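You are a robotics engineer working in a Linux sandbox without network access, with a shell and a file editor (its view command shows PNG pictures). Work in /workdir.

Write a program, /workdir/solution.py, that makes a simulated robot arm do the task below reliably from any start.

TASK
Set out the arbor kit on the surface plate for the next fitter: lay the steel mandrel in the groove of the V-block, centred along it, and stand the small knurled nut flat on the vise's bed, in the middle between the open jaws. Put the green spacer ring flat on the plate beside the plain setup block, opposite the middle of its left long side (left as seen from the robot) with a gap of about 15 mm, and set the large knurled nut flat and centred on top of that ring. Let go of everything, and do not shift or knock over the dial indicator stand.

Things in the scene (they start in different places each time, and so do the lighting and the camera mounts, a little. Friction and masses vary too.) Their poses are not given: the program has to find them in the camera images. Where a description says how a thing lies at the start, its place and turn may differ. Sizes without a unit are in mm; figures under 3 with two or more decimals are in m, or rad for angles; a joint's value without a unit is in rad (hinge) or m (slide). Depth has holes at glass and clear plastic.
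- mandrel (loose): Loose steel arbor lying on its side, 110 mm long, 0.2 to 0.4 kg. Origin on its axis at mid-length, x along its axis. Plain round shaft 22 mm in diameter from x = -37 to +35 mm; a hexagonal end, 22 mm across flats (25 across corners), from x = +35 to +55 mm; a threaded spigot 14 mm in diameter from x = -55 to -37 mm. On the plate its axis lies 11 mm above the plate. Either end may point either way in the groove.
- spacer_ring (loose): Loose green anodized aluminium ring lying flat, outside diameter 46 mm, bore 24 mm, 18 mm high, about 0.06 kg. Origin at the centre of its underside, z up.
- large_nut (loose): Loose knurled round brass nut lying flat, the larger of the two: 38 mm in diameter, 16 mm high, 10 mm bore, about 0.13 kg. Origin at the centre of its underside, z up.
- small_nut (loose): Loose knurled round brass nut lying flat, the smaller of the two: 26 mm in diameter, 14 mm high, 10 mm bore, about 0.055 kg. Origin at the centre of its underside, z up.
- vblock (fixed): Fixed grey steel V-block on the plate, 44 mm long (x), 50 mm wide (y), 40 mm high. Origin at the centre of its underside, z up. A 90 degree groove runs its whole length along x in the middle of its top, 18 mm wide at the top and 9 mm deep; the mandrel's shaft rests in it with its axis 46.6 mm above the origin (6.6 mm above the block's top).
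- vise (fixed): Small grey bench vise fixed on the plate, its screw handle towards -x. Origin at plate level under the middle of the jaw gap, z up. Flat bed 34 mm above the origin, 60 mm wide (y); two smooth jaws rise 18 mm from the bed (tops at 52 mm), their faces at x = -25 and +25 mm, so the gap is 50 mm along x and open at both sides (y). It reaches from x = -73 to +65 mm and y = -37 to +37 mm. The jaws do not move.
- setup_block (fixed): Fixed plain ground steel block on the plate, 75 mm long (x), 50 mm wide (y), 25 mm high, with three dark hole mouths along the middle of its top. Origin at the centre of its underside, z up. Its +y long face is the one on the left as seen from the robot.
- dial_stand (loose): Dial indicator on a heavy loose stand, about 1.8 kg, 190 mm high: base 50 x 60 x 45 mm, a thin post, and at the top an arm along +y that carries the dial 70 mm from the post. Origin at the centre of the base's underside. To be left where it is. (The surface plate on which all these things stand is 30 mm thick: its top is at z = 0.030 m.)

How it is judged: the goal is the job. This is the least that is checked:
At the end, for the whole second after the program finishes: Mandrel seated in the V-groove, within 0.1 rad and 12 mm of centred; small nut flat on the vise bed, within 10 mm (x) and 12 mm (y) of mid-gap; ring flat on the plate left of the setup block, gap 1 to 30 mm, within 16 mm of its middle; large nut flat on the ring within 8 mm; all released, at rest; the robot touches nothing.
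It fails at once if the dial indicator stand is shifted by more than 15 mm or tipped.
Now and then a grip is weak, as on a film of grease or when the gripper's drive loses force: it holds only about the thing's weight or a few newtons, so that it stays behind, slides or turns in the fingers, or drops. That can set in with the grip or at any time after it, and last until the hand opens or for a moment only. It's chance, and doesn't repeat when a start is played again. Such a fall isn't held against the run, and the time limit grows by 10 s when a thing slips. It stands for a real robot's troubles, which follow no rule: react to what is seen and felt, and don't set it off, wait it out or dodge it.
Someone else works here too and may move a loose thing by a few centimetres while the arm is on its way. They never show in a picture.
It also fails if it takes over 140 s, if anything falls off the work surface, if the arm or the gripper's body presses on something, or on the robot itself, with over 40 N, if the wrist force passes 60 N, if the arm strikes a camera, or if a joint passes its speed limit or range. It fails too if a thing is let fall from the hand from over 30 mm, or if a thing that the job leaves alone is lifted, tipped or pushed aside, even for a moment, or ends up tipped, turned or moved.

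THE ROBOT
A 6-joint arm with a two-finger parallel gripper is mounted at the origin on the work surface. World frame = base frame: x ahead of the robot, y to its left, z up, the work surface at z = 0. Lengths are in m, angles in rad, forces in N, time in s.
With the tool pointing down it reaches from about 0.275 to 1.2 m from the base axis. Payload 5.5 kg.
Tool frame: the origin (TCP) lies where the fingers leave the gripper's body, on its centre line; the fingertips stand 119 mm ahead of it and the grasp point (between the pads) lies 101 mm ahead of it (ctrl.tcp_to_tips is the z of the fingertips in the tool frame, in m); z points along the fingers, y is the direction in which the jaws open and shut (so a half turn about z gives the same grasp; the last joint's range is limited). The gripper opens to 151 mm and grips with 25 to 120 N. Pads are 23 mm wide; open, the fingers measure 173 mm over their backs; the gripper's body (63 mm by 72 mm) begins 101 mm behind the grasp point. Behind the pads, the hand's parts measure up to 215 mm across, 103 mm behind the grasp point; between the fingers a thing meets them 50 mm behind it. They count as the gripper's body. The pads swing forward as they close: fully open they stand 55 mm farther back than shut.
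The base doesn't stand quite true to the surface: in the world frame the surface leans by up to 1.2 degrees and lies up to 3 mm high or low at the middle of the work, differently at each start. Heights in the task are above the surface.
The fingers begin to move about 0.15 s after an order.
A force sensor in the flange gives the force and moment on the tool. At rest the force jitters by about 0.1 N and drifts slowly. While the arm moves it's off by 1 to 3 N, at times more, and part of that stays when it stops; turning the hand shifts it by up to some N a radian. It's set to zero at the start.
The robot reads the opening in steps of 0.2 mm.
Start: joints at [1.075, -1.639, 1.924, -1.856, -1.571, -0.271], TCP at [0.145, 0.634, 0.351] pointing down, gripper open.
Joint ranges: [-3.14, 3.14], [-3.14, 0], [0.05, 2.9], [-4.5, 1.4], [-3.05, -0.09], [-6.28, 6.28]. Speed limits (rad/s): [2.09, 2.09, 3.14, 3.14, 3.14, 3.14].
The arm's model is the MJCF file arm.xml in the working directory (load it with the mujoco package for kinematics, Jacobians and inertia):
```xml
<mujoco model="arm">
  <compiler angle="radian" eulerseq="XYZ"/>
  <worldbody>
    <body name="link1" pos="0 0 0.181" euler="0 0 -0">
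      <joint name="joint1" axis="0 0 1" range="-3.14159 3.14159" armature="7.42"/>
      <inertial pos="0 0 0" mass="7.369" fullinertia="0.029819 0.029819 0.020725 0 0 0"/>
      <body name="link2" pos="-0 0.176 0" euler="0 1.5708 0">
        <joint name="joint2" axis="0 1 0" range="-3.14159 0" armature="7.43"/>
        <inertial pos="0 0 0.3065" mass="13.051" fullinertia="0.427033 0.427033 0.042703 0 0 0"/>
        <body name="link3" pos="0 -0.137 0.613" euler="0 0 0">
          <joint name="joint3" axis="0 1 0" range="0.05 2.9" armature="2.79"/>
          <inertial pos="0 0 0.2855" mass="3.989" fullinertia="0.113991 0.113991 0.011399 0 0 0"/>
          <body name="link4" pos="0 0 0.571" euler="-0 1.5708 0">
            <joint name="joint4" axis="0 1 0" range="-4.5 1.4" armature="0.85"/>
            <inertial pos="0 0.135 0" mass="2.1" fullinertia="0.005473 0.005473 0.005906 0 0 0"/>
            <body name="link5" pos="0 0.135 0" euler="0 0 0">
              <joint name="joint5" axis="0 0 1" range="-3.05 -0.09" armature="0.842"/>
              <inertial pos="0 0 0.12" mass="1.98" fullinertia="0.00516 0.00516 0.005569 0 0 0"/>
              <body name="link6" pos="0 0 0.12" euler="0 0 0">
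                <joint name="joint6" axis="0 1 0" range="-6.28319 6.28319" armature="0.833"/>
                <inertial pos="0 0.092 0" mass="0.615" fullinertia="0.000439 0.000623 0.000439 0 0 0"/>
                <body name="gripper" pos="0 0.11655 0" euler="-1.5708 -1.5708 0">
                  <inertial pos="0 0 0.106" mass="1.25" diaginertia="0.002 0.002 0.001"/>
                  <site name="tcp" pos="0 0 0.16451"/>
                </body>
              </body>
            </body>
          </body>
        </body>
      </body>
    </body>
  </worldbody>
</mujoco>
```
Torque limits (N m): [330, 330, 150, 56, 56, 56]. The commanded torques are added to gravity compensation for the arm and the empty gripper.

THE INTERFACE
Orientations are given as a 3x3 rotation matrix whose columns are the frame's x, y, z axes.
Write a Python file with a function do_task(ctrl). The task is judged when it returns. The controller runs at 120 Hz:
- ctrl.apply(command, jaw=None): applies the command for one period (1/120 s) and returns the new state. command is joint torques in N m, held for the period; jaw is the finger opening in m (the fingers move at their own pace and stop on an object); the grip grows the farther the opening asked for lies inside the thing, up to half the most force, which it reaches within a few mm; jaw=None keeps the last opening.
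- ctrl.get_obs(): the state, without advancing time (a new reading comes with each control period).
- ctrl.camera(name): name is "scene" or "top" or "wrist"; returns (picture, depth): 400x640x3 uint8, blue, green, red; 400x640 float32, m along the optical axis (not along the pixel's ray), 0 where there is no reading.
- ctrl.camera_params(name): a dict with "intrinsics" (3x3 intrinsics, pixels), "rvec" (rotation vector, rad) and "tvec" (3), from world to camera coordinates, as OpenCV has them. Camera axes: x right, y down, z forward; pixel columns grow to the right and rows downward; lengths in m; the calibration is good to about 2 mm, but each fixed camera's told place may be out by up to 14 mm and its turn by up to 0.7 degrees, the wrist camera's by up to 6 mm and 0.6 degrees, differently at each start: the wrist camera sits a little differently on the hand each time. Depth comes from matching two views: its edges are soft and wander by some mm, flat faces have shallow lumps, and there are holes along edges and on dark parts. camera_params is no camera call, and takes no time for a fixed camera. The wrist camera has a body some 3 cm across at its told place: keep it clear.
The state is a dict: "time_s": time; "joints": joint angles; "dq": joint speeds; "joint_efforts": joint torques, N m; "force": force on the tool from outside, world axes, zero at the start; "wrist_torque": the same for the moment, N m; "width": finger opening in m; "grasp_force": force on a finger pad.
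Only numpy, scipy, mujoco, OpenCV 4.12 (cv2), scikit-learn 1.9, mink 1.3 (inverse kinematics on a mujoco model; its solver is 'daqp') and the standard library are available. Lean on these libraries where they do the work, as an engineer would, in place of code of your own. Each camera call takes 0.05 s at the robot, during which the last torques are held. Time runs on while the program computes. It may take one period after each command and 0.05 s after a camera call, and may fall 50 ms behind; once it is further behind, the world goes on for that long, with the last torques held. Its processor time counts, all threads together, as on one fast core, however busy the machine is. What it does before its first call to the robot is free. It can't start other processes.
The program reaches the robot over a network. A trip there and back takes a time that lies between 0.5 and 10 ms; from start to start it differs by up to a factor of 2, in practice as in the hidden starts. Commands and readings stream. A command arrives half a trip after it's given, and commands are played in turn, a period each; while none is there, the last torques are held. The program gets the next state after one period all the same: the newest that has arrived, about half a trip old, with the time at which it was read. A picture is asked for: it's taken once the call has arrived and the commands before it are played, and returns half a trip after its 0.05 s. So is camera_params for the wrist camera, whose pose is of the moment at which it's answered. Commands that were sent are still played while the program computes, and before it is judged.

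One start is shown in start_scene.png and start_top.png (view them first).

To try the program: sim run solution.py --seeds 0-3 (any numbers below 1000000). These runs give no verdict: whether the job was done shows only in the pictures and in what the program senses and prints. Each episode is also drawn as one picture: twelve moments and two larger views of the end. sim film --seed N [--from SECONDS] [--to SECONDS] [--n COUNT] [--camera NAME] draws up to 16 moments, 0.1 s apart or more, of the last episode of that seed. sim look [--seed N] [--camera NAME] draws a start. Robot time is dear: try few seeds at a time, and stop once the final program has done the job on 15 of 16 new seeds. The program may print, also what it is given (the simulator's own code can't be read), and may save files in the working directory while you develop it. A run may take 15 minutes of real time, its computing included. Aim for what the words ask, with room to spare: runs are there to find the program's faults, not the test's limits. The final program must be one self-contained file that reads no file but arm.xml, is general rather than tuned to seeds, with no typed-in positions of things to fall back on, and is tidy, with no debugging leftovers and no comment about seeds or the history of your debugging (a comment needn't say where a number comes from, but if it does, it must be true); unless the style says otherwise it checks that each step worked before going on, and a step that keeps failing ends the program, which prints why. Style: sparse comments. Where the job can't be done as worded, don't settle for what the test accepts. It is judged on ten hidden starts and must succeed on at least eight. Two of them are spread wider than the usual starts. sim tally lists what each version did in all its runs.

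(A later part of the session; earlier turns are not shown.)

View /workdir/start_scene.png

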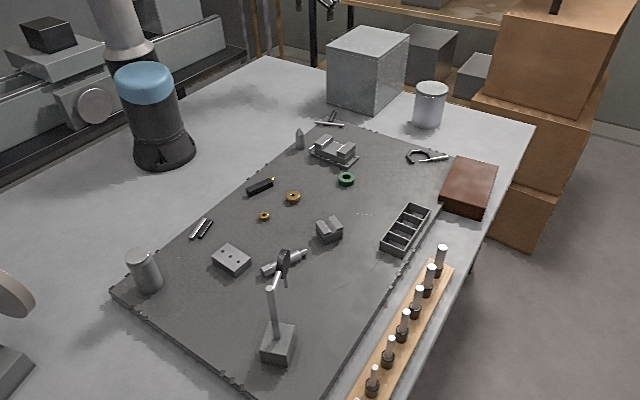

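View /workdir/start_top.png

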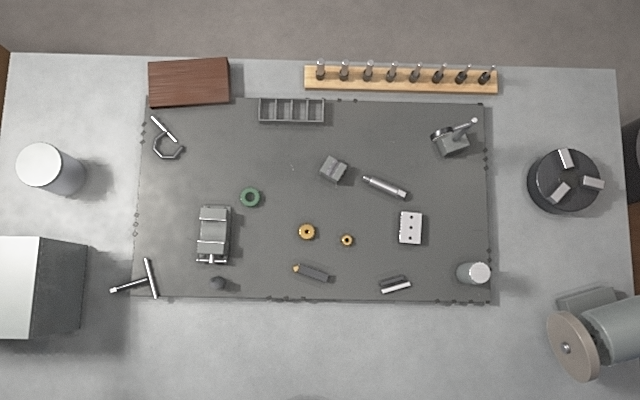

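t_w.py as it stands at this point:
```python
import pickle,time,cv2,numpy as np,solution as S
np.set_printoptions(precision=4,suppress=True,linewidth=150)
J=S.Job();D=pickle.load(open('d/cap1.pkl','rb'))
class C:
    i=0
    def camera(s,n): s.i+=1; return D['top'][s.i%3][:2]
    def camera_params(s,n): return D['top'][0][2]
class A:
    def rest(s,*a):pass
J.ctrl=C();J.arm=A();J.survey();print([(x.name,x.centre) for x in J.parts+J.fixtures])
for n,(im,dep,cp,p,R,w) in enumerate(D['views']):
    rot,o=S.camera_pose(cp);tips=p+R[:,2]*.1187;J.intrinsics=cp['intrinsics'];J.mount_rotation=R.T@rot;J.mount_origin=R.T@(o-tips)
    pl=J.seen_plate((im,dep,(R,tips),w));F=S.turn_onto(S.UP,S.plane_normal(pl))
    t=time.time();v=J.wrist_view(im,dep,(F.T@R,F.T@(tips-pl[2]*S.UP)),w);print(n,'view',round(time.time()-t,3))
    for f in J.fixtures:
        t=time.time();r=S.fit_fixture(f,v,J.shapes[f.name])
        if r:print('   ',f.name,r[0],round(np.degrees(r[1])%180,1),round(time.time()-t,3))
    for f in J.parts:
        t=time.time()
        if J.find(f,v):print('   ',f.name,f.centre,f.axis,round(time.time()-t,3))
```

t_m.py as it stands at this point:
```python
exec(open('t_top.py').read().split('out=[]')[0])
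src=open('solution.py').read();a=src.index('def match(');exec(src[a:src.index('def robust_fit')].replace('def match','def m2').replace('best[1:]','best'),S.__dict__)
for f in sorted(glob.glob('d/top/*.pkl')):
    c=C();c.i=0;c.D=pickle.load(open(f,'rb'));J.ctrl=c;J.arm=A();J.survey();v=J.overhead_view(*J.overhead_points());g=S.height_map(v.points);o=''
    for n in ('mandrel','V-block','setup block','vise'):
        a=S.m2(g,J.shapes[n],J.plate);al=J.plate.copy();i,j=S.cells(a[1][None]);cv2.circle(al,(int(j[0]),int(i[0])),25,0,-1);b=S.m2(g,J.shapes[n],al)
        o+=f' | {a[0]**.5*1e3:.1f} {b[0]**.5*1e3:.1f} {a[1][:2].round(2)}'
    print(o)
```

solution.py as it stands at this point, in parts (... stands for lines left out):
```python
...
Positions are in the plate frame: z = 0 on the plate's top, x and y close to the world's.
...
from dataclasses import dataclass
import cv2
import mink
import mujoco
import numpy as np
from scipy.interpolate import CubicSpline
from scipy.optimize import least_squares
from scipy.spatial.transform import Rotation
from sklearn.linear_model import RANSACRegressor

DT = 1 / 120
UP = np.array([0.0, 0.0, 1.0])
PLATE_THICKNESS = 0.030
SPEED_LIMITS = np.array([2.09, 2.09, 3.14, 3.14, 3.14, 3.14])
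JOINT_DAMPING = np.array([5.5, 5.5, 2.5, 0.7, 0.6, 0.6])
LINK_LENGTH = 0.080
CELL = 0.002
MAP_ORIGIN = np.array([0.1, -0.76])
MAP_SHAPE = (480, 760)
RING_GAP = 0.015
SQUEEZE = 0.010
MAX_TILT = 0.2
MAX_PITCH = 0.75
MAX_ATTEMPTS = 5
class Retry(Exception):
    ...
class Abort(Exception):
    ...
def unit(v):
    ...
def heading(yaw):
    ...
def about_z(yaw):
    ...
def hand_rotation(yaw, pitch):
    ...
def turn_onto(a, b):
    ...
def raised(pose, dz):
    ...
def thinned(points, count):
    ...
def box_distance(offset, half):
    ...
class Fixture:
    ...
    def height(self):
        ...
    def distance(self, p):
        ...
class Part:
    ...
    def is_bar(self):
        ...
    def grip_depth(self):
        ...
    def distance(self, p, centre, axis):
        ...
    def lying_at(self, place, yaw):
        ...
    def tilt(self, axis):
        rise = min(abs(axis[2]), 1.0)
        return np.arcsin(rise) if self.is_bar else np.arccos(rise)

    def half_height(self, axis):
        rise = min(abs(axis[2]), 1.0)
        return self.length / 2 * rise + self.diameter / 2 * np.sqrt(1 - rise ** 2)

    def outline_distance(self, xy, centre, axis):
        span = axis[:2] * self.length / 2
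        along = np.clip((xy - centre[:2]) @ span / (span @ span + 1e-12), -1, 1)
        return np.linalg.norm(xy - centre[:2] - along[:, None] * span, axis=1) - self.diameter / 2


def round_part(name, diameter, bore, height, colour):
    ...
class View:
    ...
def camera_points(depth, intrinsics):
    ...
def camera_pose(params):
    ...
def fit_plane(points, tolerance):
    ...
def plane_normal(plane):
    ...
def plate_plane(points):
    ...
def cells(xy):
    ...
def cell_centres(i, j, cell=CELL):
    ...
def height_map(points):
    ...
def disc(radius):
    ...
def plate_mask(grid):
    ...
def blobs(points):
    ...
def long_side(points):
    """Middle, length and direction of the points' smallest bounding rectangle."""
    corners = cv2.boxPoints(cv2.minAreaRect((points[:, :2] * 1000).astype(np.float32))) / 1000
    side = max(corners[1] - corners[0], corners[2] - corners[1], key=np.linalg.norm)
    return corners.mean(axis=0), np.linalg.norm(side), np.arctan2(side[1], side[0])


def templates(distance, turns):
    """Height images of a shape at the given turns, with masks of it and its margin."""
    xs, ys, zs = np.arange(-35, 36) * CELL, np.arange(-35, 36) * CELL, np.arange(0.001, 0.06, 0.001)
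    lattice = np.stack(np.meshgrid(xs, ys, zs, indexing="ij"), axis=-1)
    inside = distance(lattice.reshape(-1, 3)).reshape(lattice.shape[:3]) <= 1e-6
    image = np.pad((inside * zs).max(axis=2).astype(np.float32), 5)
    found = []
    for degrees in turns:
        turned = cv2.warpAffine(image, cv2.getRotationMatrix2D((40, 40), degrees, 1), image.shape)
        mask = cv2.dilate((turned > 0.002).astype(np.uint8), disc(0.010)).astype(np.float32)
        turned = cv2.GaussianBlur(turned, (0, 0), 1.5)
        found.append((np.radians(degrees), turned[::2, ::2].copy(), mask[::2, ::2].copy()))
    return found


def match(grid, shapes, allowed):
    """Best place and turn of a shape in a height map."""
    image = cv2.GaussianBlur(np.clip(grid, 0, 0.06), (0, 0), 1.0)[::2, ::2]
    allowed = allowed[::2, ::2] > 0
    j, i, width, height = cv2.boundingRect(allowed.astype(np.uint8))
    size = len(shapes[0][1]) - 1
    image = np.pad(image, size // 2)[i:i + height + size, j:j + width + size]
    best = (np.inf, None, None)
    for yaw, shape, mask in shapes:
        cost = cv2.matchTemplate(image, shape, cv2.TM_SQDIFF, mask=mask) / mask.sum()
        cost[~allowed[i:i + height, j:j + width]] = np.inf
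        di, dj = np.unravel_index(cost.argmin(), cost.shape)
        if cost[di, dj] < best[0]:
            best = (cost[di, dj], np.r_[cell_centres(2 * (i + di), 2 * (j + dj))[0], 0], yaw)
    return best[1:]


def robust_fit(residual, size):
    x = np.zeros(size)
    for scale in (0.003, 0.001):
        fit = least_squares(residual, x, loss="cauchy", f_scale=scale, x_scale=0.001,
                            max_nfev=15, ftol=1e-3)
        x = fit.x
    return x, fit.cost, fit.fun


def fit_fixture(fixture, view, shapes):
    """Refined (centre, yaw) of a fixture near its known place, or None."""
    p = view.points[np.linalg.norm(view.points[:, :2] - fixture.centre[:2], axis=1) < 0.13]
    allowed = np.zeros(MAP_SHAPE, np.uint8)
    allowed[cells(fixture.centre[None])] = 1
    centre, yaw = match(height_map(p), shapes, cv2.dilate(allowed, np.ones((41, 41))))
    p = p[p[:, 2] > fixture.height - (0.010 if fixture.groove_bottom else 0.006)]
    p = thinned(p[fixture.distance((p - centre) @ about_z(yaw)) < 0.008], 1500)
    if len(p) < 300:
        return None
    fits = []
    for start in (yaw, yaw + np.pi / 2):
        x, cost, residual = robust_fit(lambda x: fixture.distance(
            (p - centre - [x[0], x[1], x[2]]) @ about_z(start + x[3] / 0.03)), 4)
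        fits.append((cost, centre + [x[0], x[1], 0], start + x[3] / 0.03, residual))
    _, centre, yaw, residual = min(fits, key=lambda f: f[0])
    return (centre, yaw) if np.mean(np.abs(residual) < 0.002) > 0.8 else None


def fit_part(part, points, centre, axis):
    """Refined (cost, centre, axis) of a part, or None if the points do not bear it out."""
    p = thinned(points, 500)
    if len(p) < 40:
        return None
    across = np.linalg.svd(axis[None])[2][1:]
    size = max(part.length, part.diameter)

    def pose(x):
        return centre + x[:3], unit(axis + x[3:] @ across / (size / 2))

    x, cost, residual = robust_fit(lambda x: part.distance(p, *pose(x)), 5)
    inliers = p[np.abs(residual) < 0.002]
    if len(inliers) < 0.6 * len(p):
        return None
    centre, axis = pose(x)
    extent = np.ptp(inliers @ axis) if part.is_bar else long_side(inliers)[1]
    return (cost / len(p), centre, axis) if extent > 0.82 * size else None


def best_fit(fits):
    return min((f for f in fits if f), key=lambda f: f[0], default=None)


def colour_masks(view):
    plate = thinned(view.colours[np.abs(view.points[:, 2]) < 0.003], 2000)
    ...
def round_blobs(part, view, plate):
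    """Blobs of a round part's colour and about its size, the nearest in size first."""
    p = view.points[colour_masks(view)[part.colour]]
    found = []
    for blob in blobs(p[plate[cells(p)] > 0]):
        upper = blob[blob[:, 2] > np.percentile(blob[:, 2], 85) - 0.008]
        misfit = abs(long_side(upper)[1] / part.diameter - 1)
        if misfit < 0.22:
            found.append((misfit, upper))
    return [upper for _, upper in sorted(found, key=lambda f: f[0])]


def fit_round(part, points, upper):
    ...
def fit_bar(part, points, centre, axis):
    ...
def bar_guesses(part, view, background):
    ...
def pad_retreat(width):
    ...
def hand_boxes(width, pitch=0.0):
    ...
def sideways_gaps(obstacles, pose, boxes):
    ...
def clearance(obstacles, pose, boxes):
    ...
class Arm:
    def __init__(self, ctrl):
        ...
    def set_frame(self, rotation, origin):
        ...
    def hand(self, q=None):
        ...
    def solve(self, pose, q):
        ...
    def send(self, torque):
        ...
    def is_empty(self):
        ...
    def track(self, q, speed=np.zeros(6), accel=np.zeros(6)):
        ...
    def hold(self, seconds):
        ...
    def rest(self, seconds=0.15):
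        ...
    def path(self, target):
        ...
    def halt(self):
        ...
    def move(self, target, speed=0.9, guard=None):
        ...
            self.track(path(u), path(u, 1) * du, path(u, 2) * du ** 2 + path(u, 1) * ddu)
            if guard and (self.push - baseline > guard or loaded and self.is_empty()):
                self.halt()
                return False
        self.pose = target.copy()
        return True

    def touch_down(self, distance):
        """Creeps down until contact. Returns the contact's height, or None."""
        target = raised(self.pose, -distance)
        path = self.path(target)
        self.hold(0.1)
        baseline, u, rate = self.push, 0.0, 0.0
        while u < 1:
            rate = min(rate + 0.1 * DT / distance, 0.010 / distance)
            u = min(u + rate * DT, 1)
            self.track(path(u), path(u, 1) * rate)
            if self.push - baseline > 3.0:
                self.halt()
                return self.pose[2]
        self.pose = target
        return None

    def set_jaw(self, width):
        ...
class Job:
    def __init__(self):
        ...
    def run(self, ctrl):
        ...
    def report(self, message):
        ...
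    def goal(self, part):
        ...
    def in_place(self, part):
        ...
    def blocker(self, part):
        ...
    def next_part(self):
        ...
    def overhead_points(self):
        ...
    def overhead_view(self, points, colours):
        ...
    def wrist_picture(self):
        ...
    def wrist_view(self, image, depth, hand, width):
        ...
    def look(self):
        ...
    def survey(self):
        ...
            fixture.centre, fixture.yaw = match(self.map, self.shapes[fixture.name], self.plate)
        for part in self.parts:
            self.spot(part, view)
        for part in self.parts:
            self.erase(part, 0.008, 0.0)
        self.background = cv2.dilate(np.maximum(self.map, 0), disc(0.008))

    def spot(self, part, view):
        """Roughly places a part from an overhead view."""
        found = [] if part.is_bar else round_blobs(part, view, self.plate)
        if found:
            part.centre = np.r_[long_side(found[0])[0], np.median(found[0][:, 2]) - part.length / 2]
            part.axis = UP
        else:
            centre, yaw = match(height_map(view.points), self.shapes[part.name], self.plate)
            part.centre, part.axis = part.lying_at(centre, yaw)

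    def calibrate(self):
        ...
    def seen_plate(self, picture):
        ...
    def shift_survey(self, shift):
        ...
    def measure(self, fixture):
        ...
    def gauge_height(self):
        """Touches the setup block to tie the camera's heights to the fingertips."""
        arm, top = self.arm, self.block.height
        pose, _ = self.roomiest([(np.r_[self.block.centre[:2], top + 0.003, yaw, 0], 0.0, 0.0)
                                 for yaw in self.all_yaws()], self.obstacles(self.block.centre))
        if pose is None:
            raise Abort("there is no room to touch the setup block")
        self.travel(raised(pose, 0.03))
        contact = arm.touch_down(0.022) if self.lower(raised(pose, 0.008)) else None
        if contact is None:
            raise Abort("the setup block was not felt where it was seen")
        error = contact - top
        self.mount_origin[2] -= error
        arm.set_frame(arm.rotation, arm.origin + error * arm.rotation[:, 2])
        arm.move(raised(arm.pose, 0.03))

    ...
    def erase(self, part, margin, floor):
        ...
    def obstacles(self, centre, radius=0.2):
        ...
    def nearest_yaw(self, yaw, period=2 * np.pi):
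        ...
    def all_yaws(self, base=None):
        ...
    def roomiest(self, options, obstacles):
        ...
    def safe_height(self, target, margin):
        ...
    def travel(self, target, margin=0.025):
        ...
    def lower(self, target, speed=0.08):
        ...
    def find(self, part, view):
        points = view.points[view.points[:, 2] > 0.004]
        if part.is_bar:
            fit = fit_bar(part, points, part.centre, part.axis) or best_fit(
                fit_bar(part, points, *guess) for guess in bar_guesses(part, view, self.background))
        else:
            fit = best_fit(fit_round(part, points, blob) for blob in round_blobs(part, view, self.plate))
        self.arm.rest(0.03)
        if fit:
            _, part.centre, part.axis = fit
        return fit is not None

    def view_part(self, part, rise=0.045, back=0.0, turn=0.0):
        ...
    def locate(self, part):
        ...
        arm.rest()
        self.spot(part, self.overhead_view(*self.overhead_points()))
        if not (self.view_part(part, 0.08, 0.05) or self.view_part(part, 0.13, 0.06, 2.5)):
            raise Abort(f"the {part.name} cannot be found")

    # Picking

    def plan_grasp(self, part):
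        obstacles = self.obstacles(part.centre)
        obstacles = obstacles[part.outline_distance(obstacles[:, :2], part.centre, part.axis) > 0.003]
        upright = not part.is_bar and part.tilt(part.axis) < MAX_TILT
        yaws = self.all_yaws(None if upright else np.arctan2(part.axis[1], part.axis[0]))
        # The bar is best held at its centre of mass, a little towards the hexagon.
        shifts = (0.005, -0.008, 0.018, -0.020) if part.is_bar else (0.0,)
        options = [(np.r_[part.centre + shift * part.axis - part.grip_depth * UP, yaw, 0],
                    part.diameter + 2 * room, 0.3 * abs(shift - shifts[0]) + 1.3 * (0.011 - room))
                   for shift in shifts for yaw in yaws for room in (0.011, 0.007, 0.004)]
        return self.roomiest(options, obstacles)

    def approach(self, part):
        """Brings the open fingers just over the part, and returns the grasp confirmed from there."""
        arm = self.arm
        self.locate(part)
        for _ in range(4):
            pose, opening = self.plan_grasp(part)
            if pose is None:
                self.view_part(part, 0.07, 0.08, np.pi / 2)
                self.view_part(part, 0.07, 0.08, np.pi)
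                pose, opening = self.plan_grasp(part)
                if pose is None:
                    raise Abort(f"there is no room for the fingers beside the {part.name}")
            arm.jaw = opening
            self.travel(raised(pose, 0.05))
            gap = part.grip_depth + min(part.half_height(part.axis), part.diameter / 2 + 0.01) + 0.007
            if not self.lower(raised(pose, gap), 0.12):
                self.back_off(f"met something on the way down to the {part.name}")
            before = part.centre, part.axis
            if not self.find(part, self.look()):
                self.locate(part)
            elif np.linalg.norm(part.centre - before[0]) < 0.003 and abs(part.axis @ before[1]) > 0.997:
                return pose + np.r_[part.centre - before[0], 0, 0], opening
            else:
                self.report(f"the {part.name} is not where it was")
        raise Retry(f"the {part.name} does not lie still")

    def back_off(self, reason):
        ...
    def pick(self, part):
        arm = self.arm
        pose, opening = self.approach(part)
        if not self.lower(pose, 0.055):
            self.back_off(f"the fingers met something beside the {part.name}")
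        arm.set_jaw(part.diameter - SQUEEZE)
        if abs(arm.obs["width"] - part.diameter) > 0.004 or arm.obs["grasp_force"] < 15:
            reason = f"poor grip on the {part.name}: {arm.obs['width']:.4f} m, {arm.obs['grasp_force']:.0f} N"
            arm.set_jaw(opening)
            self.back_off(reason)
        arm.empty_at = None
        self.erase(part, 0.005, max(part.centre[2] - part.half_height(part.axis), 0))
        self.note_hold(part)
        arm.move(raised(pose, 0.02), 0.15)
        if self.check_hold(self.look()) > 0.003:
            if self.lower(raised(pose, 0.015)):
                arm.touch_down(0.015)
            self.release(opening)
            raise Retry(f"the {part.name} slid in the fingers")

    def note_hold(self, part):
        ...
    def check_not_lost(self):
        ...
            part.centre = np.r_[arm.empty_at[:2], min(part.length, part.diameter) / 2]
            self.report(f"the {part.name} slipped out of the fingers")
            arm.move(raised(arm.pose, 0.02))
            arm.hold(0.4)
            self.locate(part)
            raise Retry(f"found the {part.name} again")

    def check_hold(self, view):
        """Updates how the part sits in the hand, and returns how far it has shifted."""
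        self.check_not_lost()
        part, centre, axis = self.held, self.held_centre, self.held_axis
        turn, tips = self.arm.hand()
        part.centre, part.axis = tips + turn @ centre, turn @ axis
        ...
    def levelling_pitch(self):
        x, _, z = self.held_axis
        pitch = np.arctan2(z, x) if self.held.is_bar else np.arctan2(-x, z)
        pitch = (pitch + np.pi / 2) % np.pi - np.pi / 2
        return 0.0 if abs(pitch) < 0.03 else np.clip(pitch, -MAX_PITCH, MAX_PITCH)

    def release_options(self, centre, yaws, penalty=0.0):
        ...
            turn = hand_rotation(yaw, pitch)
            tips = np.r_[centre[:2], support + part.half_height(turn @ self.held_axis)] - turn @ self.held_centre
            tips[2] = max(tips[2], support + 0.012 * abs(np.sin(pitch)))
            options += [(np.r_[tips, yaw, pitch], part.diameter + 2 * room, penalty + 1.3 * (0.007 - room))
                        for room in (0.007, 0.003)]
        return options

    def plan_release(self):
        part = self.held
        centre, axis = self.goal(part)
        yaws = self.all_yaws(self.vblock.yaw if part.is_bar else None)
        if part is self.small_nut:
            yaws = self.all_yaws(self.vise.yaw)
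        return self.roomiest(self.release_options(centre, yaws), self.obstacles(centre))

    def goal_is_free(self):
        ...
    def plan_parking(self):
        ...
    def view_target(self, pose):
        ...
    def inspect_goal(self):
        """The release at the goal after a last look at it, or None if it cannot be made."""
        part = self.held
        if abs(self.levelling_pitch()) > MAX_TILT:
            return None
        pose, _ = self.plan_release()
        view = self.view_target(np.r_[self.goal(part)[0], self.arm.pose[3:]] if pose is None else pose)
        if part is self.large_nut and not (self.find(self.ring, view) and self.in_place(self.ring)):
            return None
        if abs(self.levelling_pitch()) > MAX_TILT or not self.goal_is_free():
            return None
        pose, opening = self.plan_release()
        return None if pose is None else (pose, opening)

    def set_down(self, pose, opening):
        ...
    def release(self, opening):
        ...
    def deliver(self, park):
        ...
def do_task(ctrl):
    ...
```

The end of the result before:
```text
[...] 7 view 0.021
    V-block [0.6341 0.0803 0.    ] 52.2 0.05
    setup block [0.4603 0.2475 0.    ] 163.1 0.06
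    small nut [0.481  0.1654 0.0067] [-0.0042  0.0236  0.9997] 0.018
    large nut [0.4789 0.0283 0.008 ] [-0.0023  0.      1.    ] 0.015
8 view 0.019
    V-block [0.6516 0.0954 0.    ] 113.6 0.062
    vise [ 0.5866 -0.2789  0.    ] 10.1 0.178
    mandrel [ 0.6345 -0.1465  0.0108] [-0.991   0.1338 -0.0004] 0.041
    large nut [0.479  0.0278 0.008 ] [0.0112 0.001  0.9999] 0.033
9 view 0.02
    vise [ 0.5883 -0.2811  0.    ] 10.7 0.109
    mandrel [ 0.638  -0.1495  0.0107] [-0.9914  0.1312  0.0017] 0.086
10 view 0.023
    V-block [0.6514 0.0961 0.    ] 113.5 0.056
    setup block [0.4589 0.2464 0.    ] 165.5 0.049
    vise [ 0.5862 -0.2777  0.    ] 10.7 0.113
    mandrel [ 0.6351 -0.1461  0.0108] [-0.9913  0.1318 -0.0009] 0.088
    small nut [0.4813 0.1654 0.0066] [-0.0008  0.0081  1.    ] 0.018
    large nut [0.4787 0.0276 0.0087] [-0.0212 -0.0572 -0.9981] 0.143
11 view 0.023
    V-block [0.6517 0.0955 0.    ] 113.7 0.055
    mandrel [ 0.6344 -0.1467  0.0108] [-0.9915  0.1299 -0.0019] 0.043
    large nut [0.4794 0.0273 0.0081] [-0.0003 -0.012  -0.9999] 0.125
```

```bash
cd /workdir; python - <<'E'
s=open('solution.py').read()
s=s.replace("cv2.GaussianBlur(turned, (0, 0), 1.5)","cv2.GaussianBlur(turned, (0, 0), 2.7)").replace("(0, 0), 1.0)[::2","(0, 0), 2.3)[::2")
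s=s.replace('''def robust_fit(''','''def covered_area(points):
    return len(np.unique(np.ravel_multi_index(cells(points), MAP_SHAPE))) * CELL ** 2


def robust_fit(''')
s=s.replace('''    p = p[p[:, 2] > fixture.height - (0.010 if fixture.groove_bottom else 0.006)]
    p = thinned(p[fixture.distance((p - centre) @ about_z(yaw)) < 0.008], 1500)
    if len(p) < 300:
        return None
''','''    p = p[p[:, 2] > fixture.height - (0.010 if fixture.groove_bottom else 0.006)]
    p = p[fixture.distance((p - centre) @ about_z(yaw)) < 0.008]
    if covered_area(p) < 0.9 * sum(box[1] * box[2] for box in fixture.boxes if box[3] == fixture.height):
        return None
    p = thinned(p, 1500)
''')
a=s.index("    inliers = p[np.abs(residual) < 0.002]");b=s.index("def best_fit")
s=s[:a]+'''    centre, axis = pose(x)
    on_surface = np.abs(part.distance(points, centre, axis)) < 0.0015
    coverage = covered_area(points[on_surface]) / part.plan_area(axis)
    DBG(part.name,centre.round(4),axis.round(2),round(on_surface.mean(),2),round(coverage,2))
    if on_surface.mean() < 0.7 or coverage < 0.75 or centre[2] < part.half_height(axis) - 0.004:
        return None
    return cost / len(p), centre, axis


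'''+s[b:]
s=s.replace("x, cost, residual = robust_fit(lambda x: part.distance","x, cost, _ = robust_fit(lambda x: part.distance")
s=s.replace('''    def outline_distance(''','''    def plan_area(self, axis):
        rise = min(abs(axis[2]), 1.0)
        bore = max(self.sections[0][0], 0)
        return (np.pi * (self.diameter ** 2 / 4 - bore ** 2) * rise
                + self.length * self.diameter * np.sqrt(1 - rise ** 2))

    def outline_distance(''')
s=s.replace("np.percentile(blob[:, 2], 85) - 0.008]","np.percentile(blob[:, 2], 85) - 0.006]")
s=s.replace("    p = view.points[colour_masks(view)[part.colour]]\n","    p = view.points[colour_masks(view)[part.colour]]\n")
s=s.replace("DT = 1 / 120","DBG = lambda *a: None\nDT = 1 / 120")
s=s.replace("abs(pitch) < 0.03","abs(pitch) < 0.05")
s=s.replace('''    def spot(self, part, view):
        """Roughly places a part from an overhead view."""
''','''    def spot(self, part, view):
        """Roughly places a part from an overhead view, away from where it was last sought in vain."""
''').replace('''            centre, yaw = match(height_map(view.points), self.shapes[part.name], self.plate)
''','''            allowed = self.plate.copy()
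            if part.centre is not None:
                i, j = cells(part.centre[None])
                cv2.circle(allowed, (int(j[0]), int(i[0])), round(0.03 / CELL), 0, -1)
            centre, yaw = match(height_map(view.points), self.shapes[part.name], allowed)
''')
s=s.replace("bar_guesses(part, view, self.background))","bar_guesses(part, view, np.where(self.plate, self.background, 1)))")
open('solution.py','w').write(s)
E
sed -i 's/J.ctrl=c;/J.ctrl=c;[setattr(p,"centre",None) for p in J.parts];/' t_m.py t_top.py
sed -i 's/^J=S.Job();/S.DBG=lambda *a:print("        ",*a) if a[3]>.55 else 0\nJ=S.Job();/' t_w.py
export OMP_NUM_THREADS=1; python t_m.py; python t_w.py
```

```text
0.5208499431610107
 | 2.2 2.8 [0.57 0.01] | 4.8 9.0 [0.65 0.06] | 3.1 8.1 [0.6  0.23] | 7.6 14.9 [ 0.49 -0.3 ]
 | 1.5 2.7 [0.45 0.11] | 5.8 8.8 [0.66 0.07] | 3.2 7.7 [0.57 0.39] | 6.9 13.0 [ 0.52 -0.29]
 | 2.3 2.7 [ 0.64 -0.31] | 5.4 9.1 [ 0.64 -0.05] | 3.8 8.0 [ 0.46 -0.35] | 6.8 13.7 [0.43 0.26]
 | 1.7 3.0 [ 0.46 -0.06] | 6.1 8.5 [ 0.58 -0.33] | 3.8 8.7 [0.59 0.33] | 7.2 15.1 [0.68 0.  ]
 | 2.4 2.8 [ 0.65 -0.13] | 6.3 8.8 [0.54 0.34] | 3.3 8.5 [ 0.6  -0.25] | 7.3 12.9 [0.66 0.1 ]
 | 2.1 3.3 [0.64 0.22] | 4.2 8.7 [0.39 0.21] | 3.4 8.1 [ 0.62 -0.07] | 7.3 13.4 [ 0.49 -0.3 ]
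 | 1.4 3.1 [ 0.46 -0.03] | 5.3 8.8 [0.58 0.25] | 3.4 7.7 [ 0.41 -0.31] | 5.7 16.2 [0.63 0.02]
 | 2.1 2.8 [ 0.49 -0.08] | 5.2 8.9 [ 0.65 -0.05] | 3.2 8.4 [0.56 0.31] | 7.6 12.9 [ 0.55 -0.35]
 | 1.9 3.2 [ 0.47 -0.03] | 4.7 9.1 [0.62 0.01] | 4.3 8.1 [0.6  0.32] | 7.4 11.7 [ 0.6  -0.33]
 | 1.9 3.2 [ 0.42 -0.06] | 5.3 8.8 [ 0.42 -0.28] | 3.6 8.0 [0.51 0.37] | 6.6 13.8 [ 0.64 -0.02]
 | 1.7 3.3 [0.48 0.06] | 5.5 8.6 [0.5  0.17] | 3.0 8.3 [ 0.49 -0.35] | 7.1 13.2 [ 0.68 -0.07]
 | 1.8 2.8 [0.42 0.11] | 6.8 8.7 [0.6  0.26] | 3.5 7.5 [ 0.55 -0.1 ] | 7.1 15.9 [ 0.43 -0.33]
 | 2.6 3.1 [ 0.55 -0.1 ] | 4.0 8.9 [ 0.48 -0.19] | 3.9 7.3 [0.47 0.32] | 6.7 12.4 [0.61 0.06]
 | 1.6 2.6 [ 0.46 -0.02] | 3.3 9.0 [ 0.63 -0.06] | 2.6 8.1 [ 0.4  -0.35] | 6.9 12.3 [0.51 0.34]
 | 1.6 3.0 [ 0.52 -0.14] | 5.8 9.3 [0.46 0.36] | 4.1 8.2 [ 0.58 -0.3 ] | 6.5 12.9 [0.64 0.07]
 | 2.4 2.8 [0.63 0.32] | 5.1 8.3 [ 0.59 -0.36] | 3.1 7.1 [0.48 0.19] | 6.1 11.8 [ 0.65 -0.05]
 | 2.8 3.0 [ 0.63 -0.28] | 6.4 9.0 [0.47 0.33] | 2.9 7.9 [ 0.51 -0.36] | 7.1 13.4 [0.63 0.01]
 | 2.4 2.9 [0.67 0.23] | 5.8 8.8 [0.5  0.33] | 2.9 7.4 [ 0.53 -0.27] | 6.8 15.4 [0.59 0.06]
 | 2.3 2.5 [ 0.7  -0.18] | 3.7 8.9 [ 0.58 -0.05] | 2.9 8.3 [0.64 0.29] | 7.2 14.1 [ 0.52 -0.33]
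 | 2.3 3.2 [0.64 0.25] | 5.7 8.9 [ 0.66 -0.05] | 2.8 8.1 [0.58 0.38] | 7.6 12.8 [ 0.49 -0.34]
[('mandrel', array([ 0.645, -0.147,  0.011])), ('small nut', array([0.4941, 0.1673, 0.0047])), ('ring', array([0.6124, 0.3134, 0.0062])), ('large nut', array([0.4908, 0.0295, 0.0059])), ('V-block', array([0.665, 0.097, 0.   ])), ('setup block', array([0.477, 0.249, 0.   ])), ('vise', array([ 0.593, -0.283,  0.   ]))]
0 view 0.027
    setup block [0.4599 0.2494 0.    ] 162.8 0.063
         mandrel [ 0.6355 -0.1436  0.0105] [-0.99  0.13  0.  ] 0.87 0.69
         mandrel [ 0.6179 -0.1413  0.0107] [ 0.99 -0.13 -0.02] 0.86 0.69
         mandrel [0.4374 0.2704 0.0144] [ 0.28  0.96 -0.01] 0.83 0.35
         mandrel [0.4368 0.2686 0.0145] [-0.28 -0.96  0.01] 0.81 0.35
         mandrel [ 0.6176 -0.1413  0.0107] [ 0.99 -0.14 -0.02] 0.85 0.69
         mandrel [ 0.6203 -0.1416  0.0107] [-0.99  0.13  0.01] 0.85 0.68
         small nut [0.4817 0.1668 0.0062] [-0.01 -0.01  1.  ] 0.87 1.03
    small nut [0.4817 0.1668 0.0062] [-0.0065 -0.0147  0.9999] 0.015
         ring [0.599  0.316  0.0088] [-0.  0.  1.] 0.92 1.16
    ring [0.599  0.316  0.0088] [-0.0037  0.0049  1.    ] 0.018
         large nut [0.4793 0.0303 0.0079] [-0.02  0.    1.  ] 0.89 1.04
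    large nut [0.4793 0.0303 0.0079] [-0.019   0.0014  0.9998] 0.017
1 view 0.025
    setup block [0.4606 0.2479 0.    ] 163.6 0.058
         small nut [0.4818 0.1652 0.0065] [0.02 0.01 1.  ] 0.96 1.31
    small nut [0.4818 0.1652 0.0065] [0.0192 0.0097 0.9998] 0.018
         ring [0.5991 0.3144 0.009 ] [0. 0. 1.] 0.96 1.25
    ring [0.5991 0.3144 0.009 ] [0.0021 0.0001 1.    ] 0.017
         large nut [0.4797 0.0283 0.0078] [ 0. -0.  1.] 0.97 1.16
    large nut [0.4797 0.0283 0.0078] [ 0.0029 -0.0044  1.    ] 0.018
2 view 0.021
    V-block [0.6553 0.0941 0.    ] 113.0 0.055
    setup block [0.4636 0.2451 0.    ] 163.2 0.066
         mandrel [0.7704 0.1091 0.0249] [ 0.    1.   -0.07] 0.65 0.14
         mandrel [0.7706 0.1001 0.0245] [ 0.02 -1.    0.05] 0.76 0.17
         small nut [0.4853 0.1623 0.0066] [-0.01  0.01  1.  ] 0.92 1.21
    small nut [0.4853 0.1623 0.0066] [-0.0138  0.0057  0.9999] 0.019
         ring [0.6032 0.3117 0.009 ] [ 0.   -0.01  1.  ] 0.96 1.23
    ring [0.6032 0.3117 0.009 ] [ 0.0023 -0.0074  1.    ] 0.017
3 view 0.02
    setup block [0.4673 0.2487 0.    ] 162.7 0.071
         small nut [0.4885 0.1657 0.0066] [-0.02  0.    1.  ] 0.95 1.3
    small nut [0.4885 0.1657 0.0066] [-0.0244  0.0033  0.9997] 0.017
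         large nut [0.4862 0.0286 0.0079] [0. 0. 1.] 0.96 1.16
    large nut [0.4862 0.0286 0.0079] [0.0044 0.0004 1.    ] 0.015
4 view 0.02
    V-block [0.6518 0.0966 0.    ] 113.6 0.058
         mandrel [ 0.635  -0.1459  0.0107] [-0.99  0.13 -0.  ] 0.94 0.94
         mandrel [ 0.627  -0.1447  0.0108] [ 0.99 -0.14 -0.02] 0.77 0.78
         mandrel [ 0.6345 -0.1458  0.0107] [-0.99  0.13 -0.  ] 0.93 0.94
         mandrel [ 0.6258 -0.1445  0.0107] [ 0.99 -0.14 -0.02] 0.78 0.8
    mandrel [ 0.6345 -0.1458  0.0107] [-0.9914  0.1308 -0.001 ] 0.108
         ring [0.6066 0.3045 0.0089] [-0.01  0.02  1.  ] 0.63 0.57
         ring [0.5991 0.3139 0.0088] [-0.  0.  1.] 0.97 0.78
         ring [0.5991 0.3138 0.0088] [-0.  0.  1.] 0.97 0.78
    ring [0.5991 0.3138 0.0088] [-0.0009  0.0013  1.    ] 0.062
5 view 0.024
    V-block [0.6525 0.0966 0.    ] 113.6 0.054
         ring [0.5995 0.314  0.009 ] [0. 0. 1.] 0.98 1.24
    ring [0.5995 0.314  0.009 ] [0.0045 0.0047 1.    ] 0.017
         large nut [0.4804 0.0277 0.0079] [ 0.   -0.01  1.  ] 0.95 1.09
         large nut [0.4828 0.1659 0.0051] [0.05 0.01 1.  ] 0.66 0.49
         large nut [0.4758 0.1676 0.005 ] [-0.04  0.    1.  ] 0.7 0.47
         large nut [0.4806 0.1583 0.005 ] [ 0.01  0.04 -1.  ] 0.69 0.48
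    large nut [0.4804 0.0277 0.0079] [ 0.0002 -0.0059  1.    ] 0.073
6 view 0.021
         small nut [0.4815 0.1651 0.0066] [ 0.01 -0.01  1.  ] 0.95 1.27
    small nut [0.4815 0.1651 0.0066] [ 0.0148 -0.0139  0.9998] 0.02
         ring [0.5992 0.314  0.0089] [0.   0.01 1.  ] 0.97 1.27
    ring [0.5992 0.314  0.0089] [0.0018 0.005  1.    ] 0.018
         large nut [0.4795 0.0282 0.0078] [-0.01  0.01  1.  ] 0.96 1.17
    large nut [0.4795 0.0282 0.0078] [-0.0071  0.0078  0.9999] 0.017
7 view 0.021
         mandrel [ 0.6357 -0.1461  0.0107] [-0.99  0.13  0.  ] 0.95 0.56
         mandrel [ 0.6178 -0.1437  0.0109] [ 0.99 -0.14 -0.02] 0.94 0.55
         mandrel [ 0.6178 -0.1436  0.0109] [ 0.99 -0.14 -0.02] 0.94 0.54
         mandrel [ 0.6164 -0.1434  0.0109] [-0.99  0.14  0.02] 0.93 0.54
         small nut [0.4811 0.1654 0.0067] [-0.    0.02  1.  ] 0.96 1.3
    small nut [0.4811 0.1654 0.0067] [-0.0035  0.0215  0.9998] 0.019
         large nut [0.4789 0.0283 0.008 ] [-0. -0.  1.] 0.96 1.16
    large nut [0.4789 0.0283 0.008 ] [-0.0036 -0.0002  1.    ] 0.017
8 view 0.025
    vise [ 0.5866 -0.2789  0.    ] 10.1 0.206
         mandrel [ 0.6348 -0.1465  0.0108] [-0.99  0.13 -0.  ] 0.98 0.97
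         mandrel [ 0.6256 -0.1453  0.0108] [ 0.99 -0.13 -0.02] 0.81 0.82
    mandrel [ 0.6348 -0.1465  0.0108] [-0.9911  0.133  -0.0014] 0.042
         small nut [0.4815 0.1646 0.0065] [0.04 0.03 1.  ] 0.93 0.8
    small nut [0.4815 0.1646 0.0065] [0.043  0.0325 0.9985] 0.02
         large nut [0.4791 0.0277 0.008 ] [0.01 0.   1.  ] 0.94 1.01
         large nut [ 0.4805  0.1615 -0.0045] [-0.11  0.99  0.1 ] 0.73 0.52
         large nut [ 0.4805  0.1627 -0.0041] [0.06 0.98 0.19] 0.72 0.47
         large nut [ 0.4807  0.1614 -0.0045] [-0.18  0.98  0.08] 0.74 0.52
    large nut [0.4791 0.0277 0.008 ] [0.0111 0.0015 0.9999] 0.074
9 view 0.022
    vise [ 0.5883 -0.2811  0.    ] 10.7 0.118
         mandrel [ 0.6387 -0.1496  0.0108] [-0.99  0.13  0.  ] 0.97 0.98
         mandrel [ 0.6266 -0.148   0.0109] [ 0.99 -0.13 -0.02] 0.83 0.86
         mandrel [ 0.6387 -0.1495  0.0108] [-0.99  0.13 -0.  ] 0.97 0.98
         mandrel [ 0.6264 -0.1479  0.0109] [ 0.99 -0.13 -0.02] 0.83 0.86
    mandrel [ 0.6387 -0.1495  0.0108] [-0.9912  0.1326 -0.0009] 0.103
10 view 0.024
    V-block [0.6514 0.0961 0.    ] 113.5 0.054
    vise [ 0.5862 -0.2777  0.    ] 10.7 0.11
         mandrel [ 0.6349 -0.1461  0.0107] [-0.99  0.14 -0.  ] 0.97 1.01
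         mandrel [ 0.6303 -0.1455  0.0108] [ 0.99 -0.15 -0.02] 0.76 0.81
         mandrel [ 0.6349 -0.1461  0.0108] [-0.99  0.13 -0.  ] 0.97 1.01
         mandrel [ 0.6242 -0.1446  0.0108] [ 0.99 -0.15 -0.02] 0.82 0.87
    mandrel [ 0.6349 -0.1461  0.0108] [-0.9911  0.1334 -0.0012] 0.096
         small nut [0.4815 0.1651 0.0066] [-0.  0.  1.] 0.96 1.31
    small nut [0.4815 0.1651 0.0066] [-0.0019  0.0035  1.    ] 0.019
         large nut [0.4896 0.0467 0.0045] [0.18 0.27 0.94] 0.77 0.22
         large nut [ 0.4833  0.0338 -0.0012] [ 0.86  0.44 -0.27] 0.85 0.31
         large nut [0.4896 0.0467 0.0045] [0.18 0.27 0.95] 0.77 0.22
         large nut [0.4787 0.0276 0.0087] [-0.02 -0.06 -1.  ] 0.91 0.26
         large nut [0.4789 0.1716 0.0053] [-0.    0.02  1.  ] 0.7 0.45
         large nut [ 0.481   0.1627 -0.004 ] [0.08 1.   0.05] 0.61 0.69
         large nut [0.4779 0.171  0.0054] [-0.01  0.01  1.  ] 0.72 0.46
         large nut [0.4763 0.1697 0.0054] [ 0.02  0.   -1.  ] 0.73 0.46
11 view 0.028
         mandrel [ 0.6353 -0.1468  0.0108] [-0.99  0.13 -0.  ] 0.98 1.01
         mandrel [ 0.6241 -0.1452  0.0109] [ 0.99 -0.15 -0.01] 0.85 0.9
    mandrel [ 0.6353 -0.1468  0.0108] [-0.991   0.1339 -0.002 ] 0.049
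         small nut [0.4819 0.1648 0.0066] [0.03 0.02 1.  ] 0.92 0.85
    small nut [0.4819 0.1648 0.0066] [0.0269 0.0225 0.9994] 0.024
         large nut [0.4965 0.0389 0.0062] [0.14 0.17 0.97] 0.71 0.21
         large nut [ 0.4846  0.0335 -0.0016] [ 0.89  0.39 -0.25] 0.86 0.32
         large nut [ 0.4893  0.0422 -0.0009] [0.44 0.64 0.63] 0.71 0.22
         large nut [0.4795 0.0272 0.0081] [-0.   -0.01 -1.  ] 0.93 0.26
         large nut [0.4784 0.1707 0.0053] [0.01 0.03 1.  ] 0.81 0.34
         large nut [ 0.4812  0.1621 -0.0041] [-0.08  0.99  0.14] 0.72 0.59
         large nut [ 0.4803  0.1674 -0.0013] [0.17 0.73 0.67] 0.62 0.36
         large nut [ 0.4813  0.1617 -0.0042] [-0.15  0.98  0.1 ] 0.73 0.61
```

```bash
cd /workdir; sed -i 's/on_surface.mean() < 0.7 /on_surface.mean() < 0.8 /' solution.py; cat > t_m2.py <<'E'
exec(open('t_m.py').read().split('for f in sorted')[0])
G=[]
for f in sorted(glob.glob('d/top/*.pkl')):
    c=C();c.i=0;c.D=pickle.load(open(f,'rb'));J.ctrl=c;[setattr(p,"centre",None) for p in J.parts];J.arm=A();J.survey();v=J.overhead_view(*J.overhead_points())
    n=np.zeros(S.MAP_SHAPE,'f4');z=n.copy();np.add.at(n,S.cells(v.points),1);np.add.at(z,S.cells(v.points),v.points[:,2])
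    G.append((S.height_map(v.points),cv2.blur(z,(3,3))/np.maximum(cv2.blur(n,(3,3)),1e-3),J.plate,J.mandrel.centre))
t=src[src.index('def templates'):src.index('def match(')]
for gi,dil,sig,mar in [(0,1,2.7,.01),(1,1,2.7,.01),(0,2,2.7,.01),(0,3,2.7,.01),(1,2,2.7,.01),(0,2,2.7,.004),(1,1,2.7,.004)]:
    exec(t.replace('    found = []',f'    image=cv2.dilate(image,np.ones(({dil},{dil})))\n    found = []').replace('2.7',str(sig)).replace('0.010',str(mar)),S.__dict__)
    sh=S.templates(lambda p:J.mandrel.distance(p,.011*S.UP,S.heading(0)),range(0,360,5));R=[]
    for g in G:
        al=np.zeros_like(g[2]);i,j=S.cells(g[3][None]);cv2.circle(al,(int(j[0]),int(i[0])),25,1,-1)
        R.append([S.m2(g[gi],sh,al)[0]**.5*1e3,S.m2(g[gi],sh,g[2]*(1-al))[0]**.5*1e3])
    R=np.array(R);print(gi,dil,sig,mar,R[:,0].mean().round(2),R[:,0].max().round(2),R[:,1].min().round(2),(R[:,1]/R[:,0]).min().round(2))
E
OMP_NUM_THREADS=1 python t_m2.py
```

```text
0.5731830596923828
0 1 2.7 0.01 2.05 2.82 2.54 1.07
1 1 2.7 0.01 1.38 1.78 2.76 1.9
0 2 2.7 0.01 1.55 2.11 3.0 1.62
0 3 2.7 0.01 1.53 2.09 3.59 2.23
1 2 2.7 0.01 1.58 2.01 3.39 1.97
0 2 2.7 0.004 1.69 2.32 3.37 1.79
1 1 2.7 0.004 1.54 2.11 3.33 1.72
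```

```bash
cd /workdir; python - <<'E'
s=open('solution.py').read()
s=s.replace("    image = np.pad((inside * zs).max(axis=2).astype(np.float32), 5)\n","    # Height maps keep each cell's highest point, which widens things by about a cell.\n    image = cv2.dilate(np.pad((inside * zs).max(axis=2).astype(np.float32), 5), np.ones((3, 3)))\n")
s=s.replace("DBG = lambda *a: None\n","")
s=''.join(l for l in s.splitlines(True) if 'DBG(' not in l)
open('solution.py','w').write(s)
E
sed -i '/S.DBG/d' t_w.py
cat > trace.py <<'E'

import pickle
np.set_printoptions(precision=4,suppress=True,linewidth=160)
PICS=[];LOG=[]
def wrap(cls,name,fmt):
    f=getattr(cls,name)
    def g(self,*a,**k):
        r=f(self,*a,**k);arm=getattr(self,'arm',self);m=fmt(self,a,r)
        if m:print(f"      {arm.obs['time_s']:.1f} {name}",*m)
        return r
    setattr(cls,name,g)
if VERBOSE:
    wrap(Job,'find',lambda s,a,r:(a[0].name,r,a[0].centre,a[0].axis.round(2),'held' if s.held else ''))
    wrap(Job,'calibrate',lambda s,a,r:([(f.name,f.centre,round(f.yaw,3)) for f in s.fixtures],s.mount_origin))
    wrap(Arm,'touch_down',lambda s,a,r:(r,))
    wrap(Arm,'set_jaw',lambda s,a,r:(round(a[0],4),round(s.obs['width'],4),round(s.obs['grasp_force'],1)))
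    wrap(Job,'check_hold',lambda s,a,r:(round(r,4),s.held_centre,s.held_axis,round(s.arm.obs['grasp_force'],1)))
    wrap(Job,'plan_grasp',lambda s,a,r:r)
    wrap(Job,'plan_release',lambda s,a,r:r)
else:
    wrap(Job,'find',lambda s,a,r:None if r else (a[0].name,'FAILED','held' if s.held else ''))
    wrap(Job,'check_hold',lambda s,a,r:(round(r,4),s.held_centre,s.held_axis,round(s.arm.obs['grasp_force'],1)) if r>.0015 or s.arm.obs['grasp_force']<40 else None)
_w=Job.wrist_picture
def _wp(s):
    r=_w(s);PICS.append((s.arm.obs['time_s'],r));return r
Job.wrist_picture=_wp
_s=Arm.send
def _send(s,t):
    _s(s,t);o=s.obs;LOG.append(np.r_[o['time_s'],o['force'],o['width'],o['grasp_force'],s.jaw,s.pose])
Arm.send=_send
def do_task(ctrl):
    J=Job()
    try:J.run(ctrl)
    except Abort as e:print('Stopped:',e)
    finally:
        tag=int(abs(ctrl.camera_params('top')['tvec'][2])*1e6);print('tag',tag)
        J.arm.rest(.05);st={k:v for k,v in J.__dict__.items() if isinstance(v,np.ndarray)}
        pickle.dump((PICS,np.array(LOG),st),open(f'd/run_{tag}.pkl','wb'))
E
cat > mk.sh <<'E'
( cat solution.py; echo "VERBOSE=$1"; cat trace.py $2 ) > dev.py
E
sh mk.sh 1; time sim run dev.py --seeds 0
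```

```text
seed 0: ran (32.12 s, 0.91 s of it while the program computed)
  peaks (forces smoothed over 0.04 s; joint_speed as a share of its limit): {'wrist_N': 11.65, 'joint_speed': 0.74}
  printed:
          10.5 touch_down 0.022888363582155177
          12.2 calibrate [('V-block', array([0.6548, 0.0966, 0.    ]), np.float64(-1.161)), ('setup block', array([0.4638, 0.2483, 0.    ]), np.float64(2.845)), ('vise', array([ 0.5883, -0.2779,  0.    ]), np.float64(0.187))] [ 0.091   0.007  -0.2206]
          13.8 find mandrel True [ 0.6377 -0.1461  0.0107] [-0.99  0.13 -0.  ] 
          13.8 plan_grasp [ 0.6328 -0.1455  0.0067 -0.1345  0.    ] 0.044
          14.8 find mandrel True [ 0.6377 -0.1461  0.0106] [-0.99  0.14 -0.  ] 
          16.0 set_jaw 0.012 0.0164 63.6
          16.4 set_jaw 0.044 0.044 0.0
      16.8 s  poor grip on the mandrel: 0.0164 m, 64 N
          17.3 find mandrel True [ 0.6377 -0.1463  0.0106] [-0.99  0.13 -0.  ] 
          17.3 plan_grasp [ 0.6328 -0.1456  0.0066 -0.1335  0.    ] 0.044
          18.2 find mandrel True [ 0.6378 -0.1462  0.0106] [-0.99  0.13 -0.  ] 
          19.4 set_jaw 0.012 0.0164 63.7
          19.9 set_jaw 0.044 0.044 0.0
      20.3 s  poor grip on the mandrel: 0.0164 m, 64 N
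          20.8 find mandrel True [ 0.6379 -0.1463  0.0106] [-0.99  0.13  0.  ] 
          20.8 plan_grasp [ 0.6329 -0.1456  0.0066 -0.1318  0.    ] 0.044
          21.7 find mandrel True [ 0.6377 -0.1462  0.0106] [-0.99  0.13  0.  ] 
          22.9 set_jaw 0.012 0.0164 63.6
          23.4 set_jaw 0.044 0.044 0.0
      23.8 s  poor grip on the mandrel: 0.0164 m, 64 N
          24.3 find mandrel True [ 0.6376 -0.1464  0.0107] [-0.99  0.13  0.  ] 
          24.3 plan_grasp [ 0.6327 -0.1458  0.0067 -0.1297  0.    ] 0.044
          25.3 find mandrel True [ 0.6379 -0.1463  0.0106] [-0.99  0.13 -0.  ] 
          26.5 set_jaw 0.012 0.0164 63.7
          26.9 set_jaw 0.044 0.044 0.0
      27.3 s  poor grip on the mandrel: 0.0164 m, 64 N
          27.8 find mandrel True [ 0.638  -0.1465  0.0107] [-0.99  0.13  0.  ] 
          27.8 plan_grasp [ 0.633  -0.1458  0.0067 -0.1271  0.    ] 0.044
          28.7 find mandrel True [ 0.6379 -0.1463  0.0106] [-0.99  0.13 -0.  ] 
          29.9 set_jaw 0.012 0.0164 63.5
          30.4 set_jaw 0.044 0.044 0.0
      30.8 s  poor grip on the mandrel: 0.0164 m, 64 N
    Stopped: the mandrel is not in place after 5 attempts
    tag 1120103
seed 0 drawn, picture: /workdir/pics/film_23_0.png
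1 run

real	1m1.076s
user	0m0.046s
sys	0m0.012s
```

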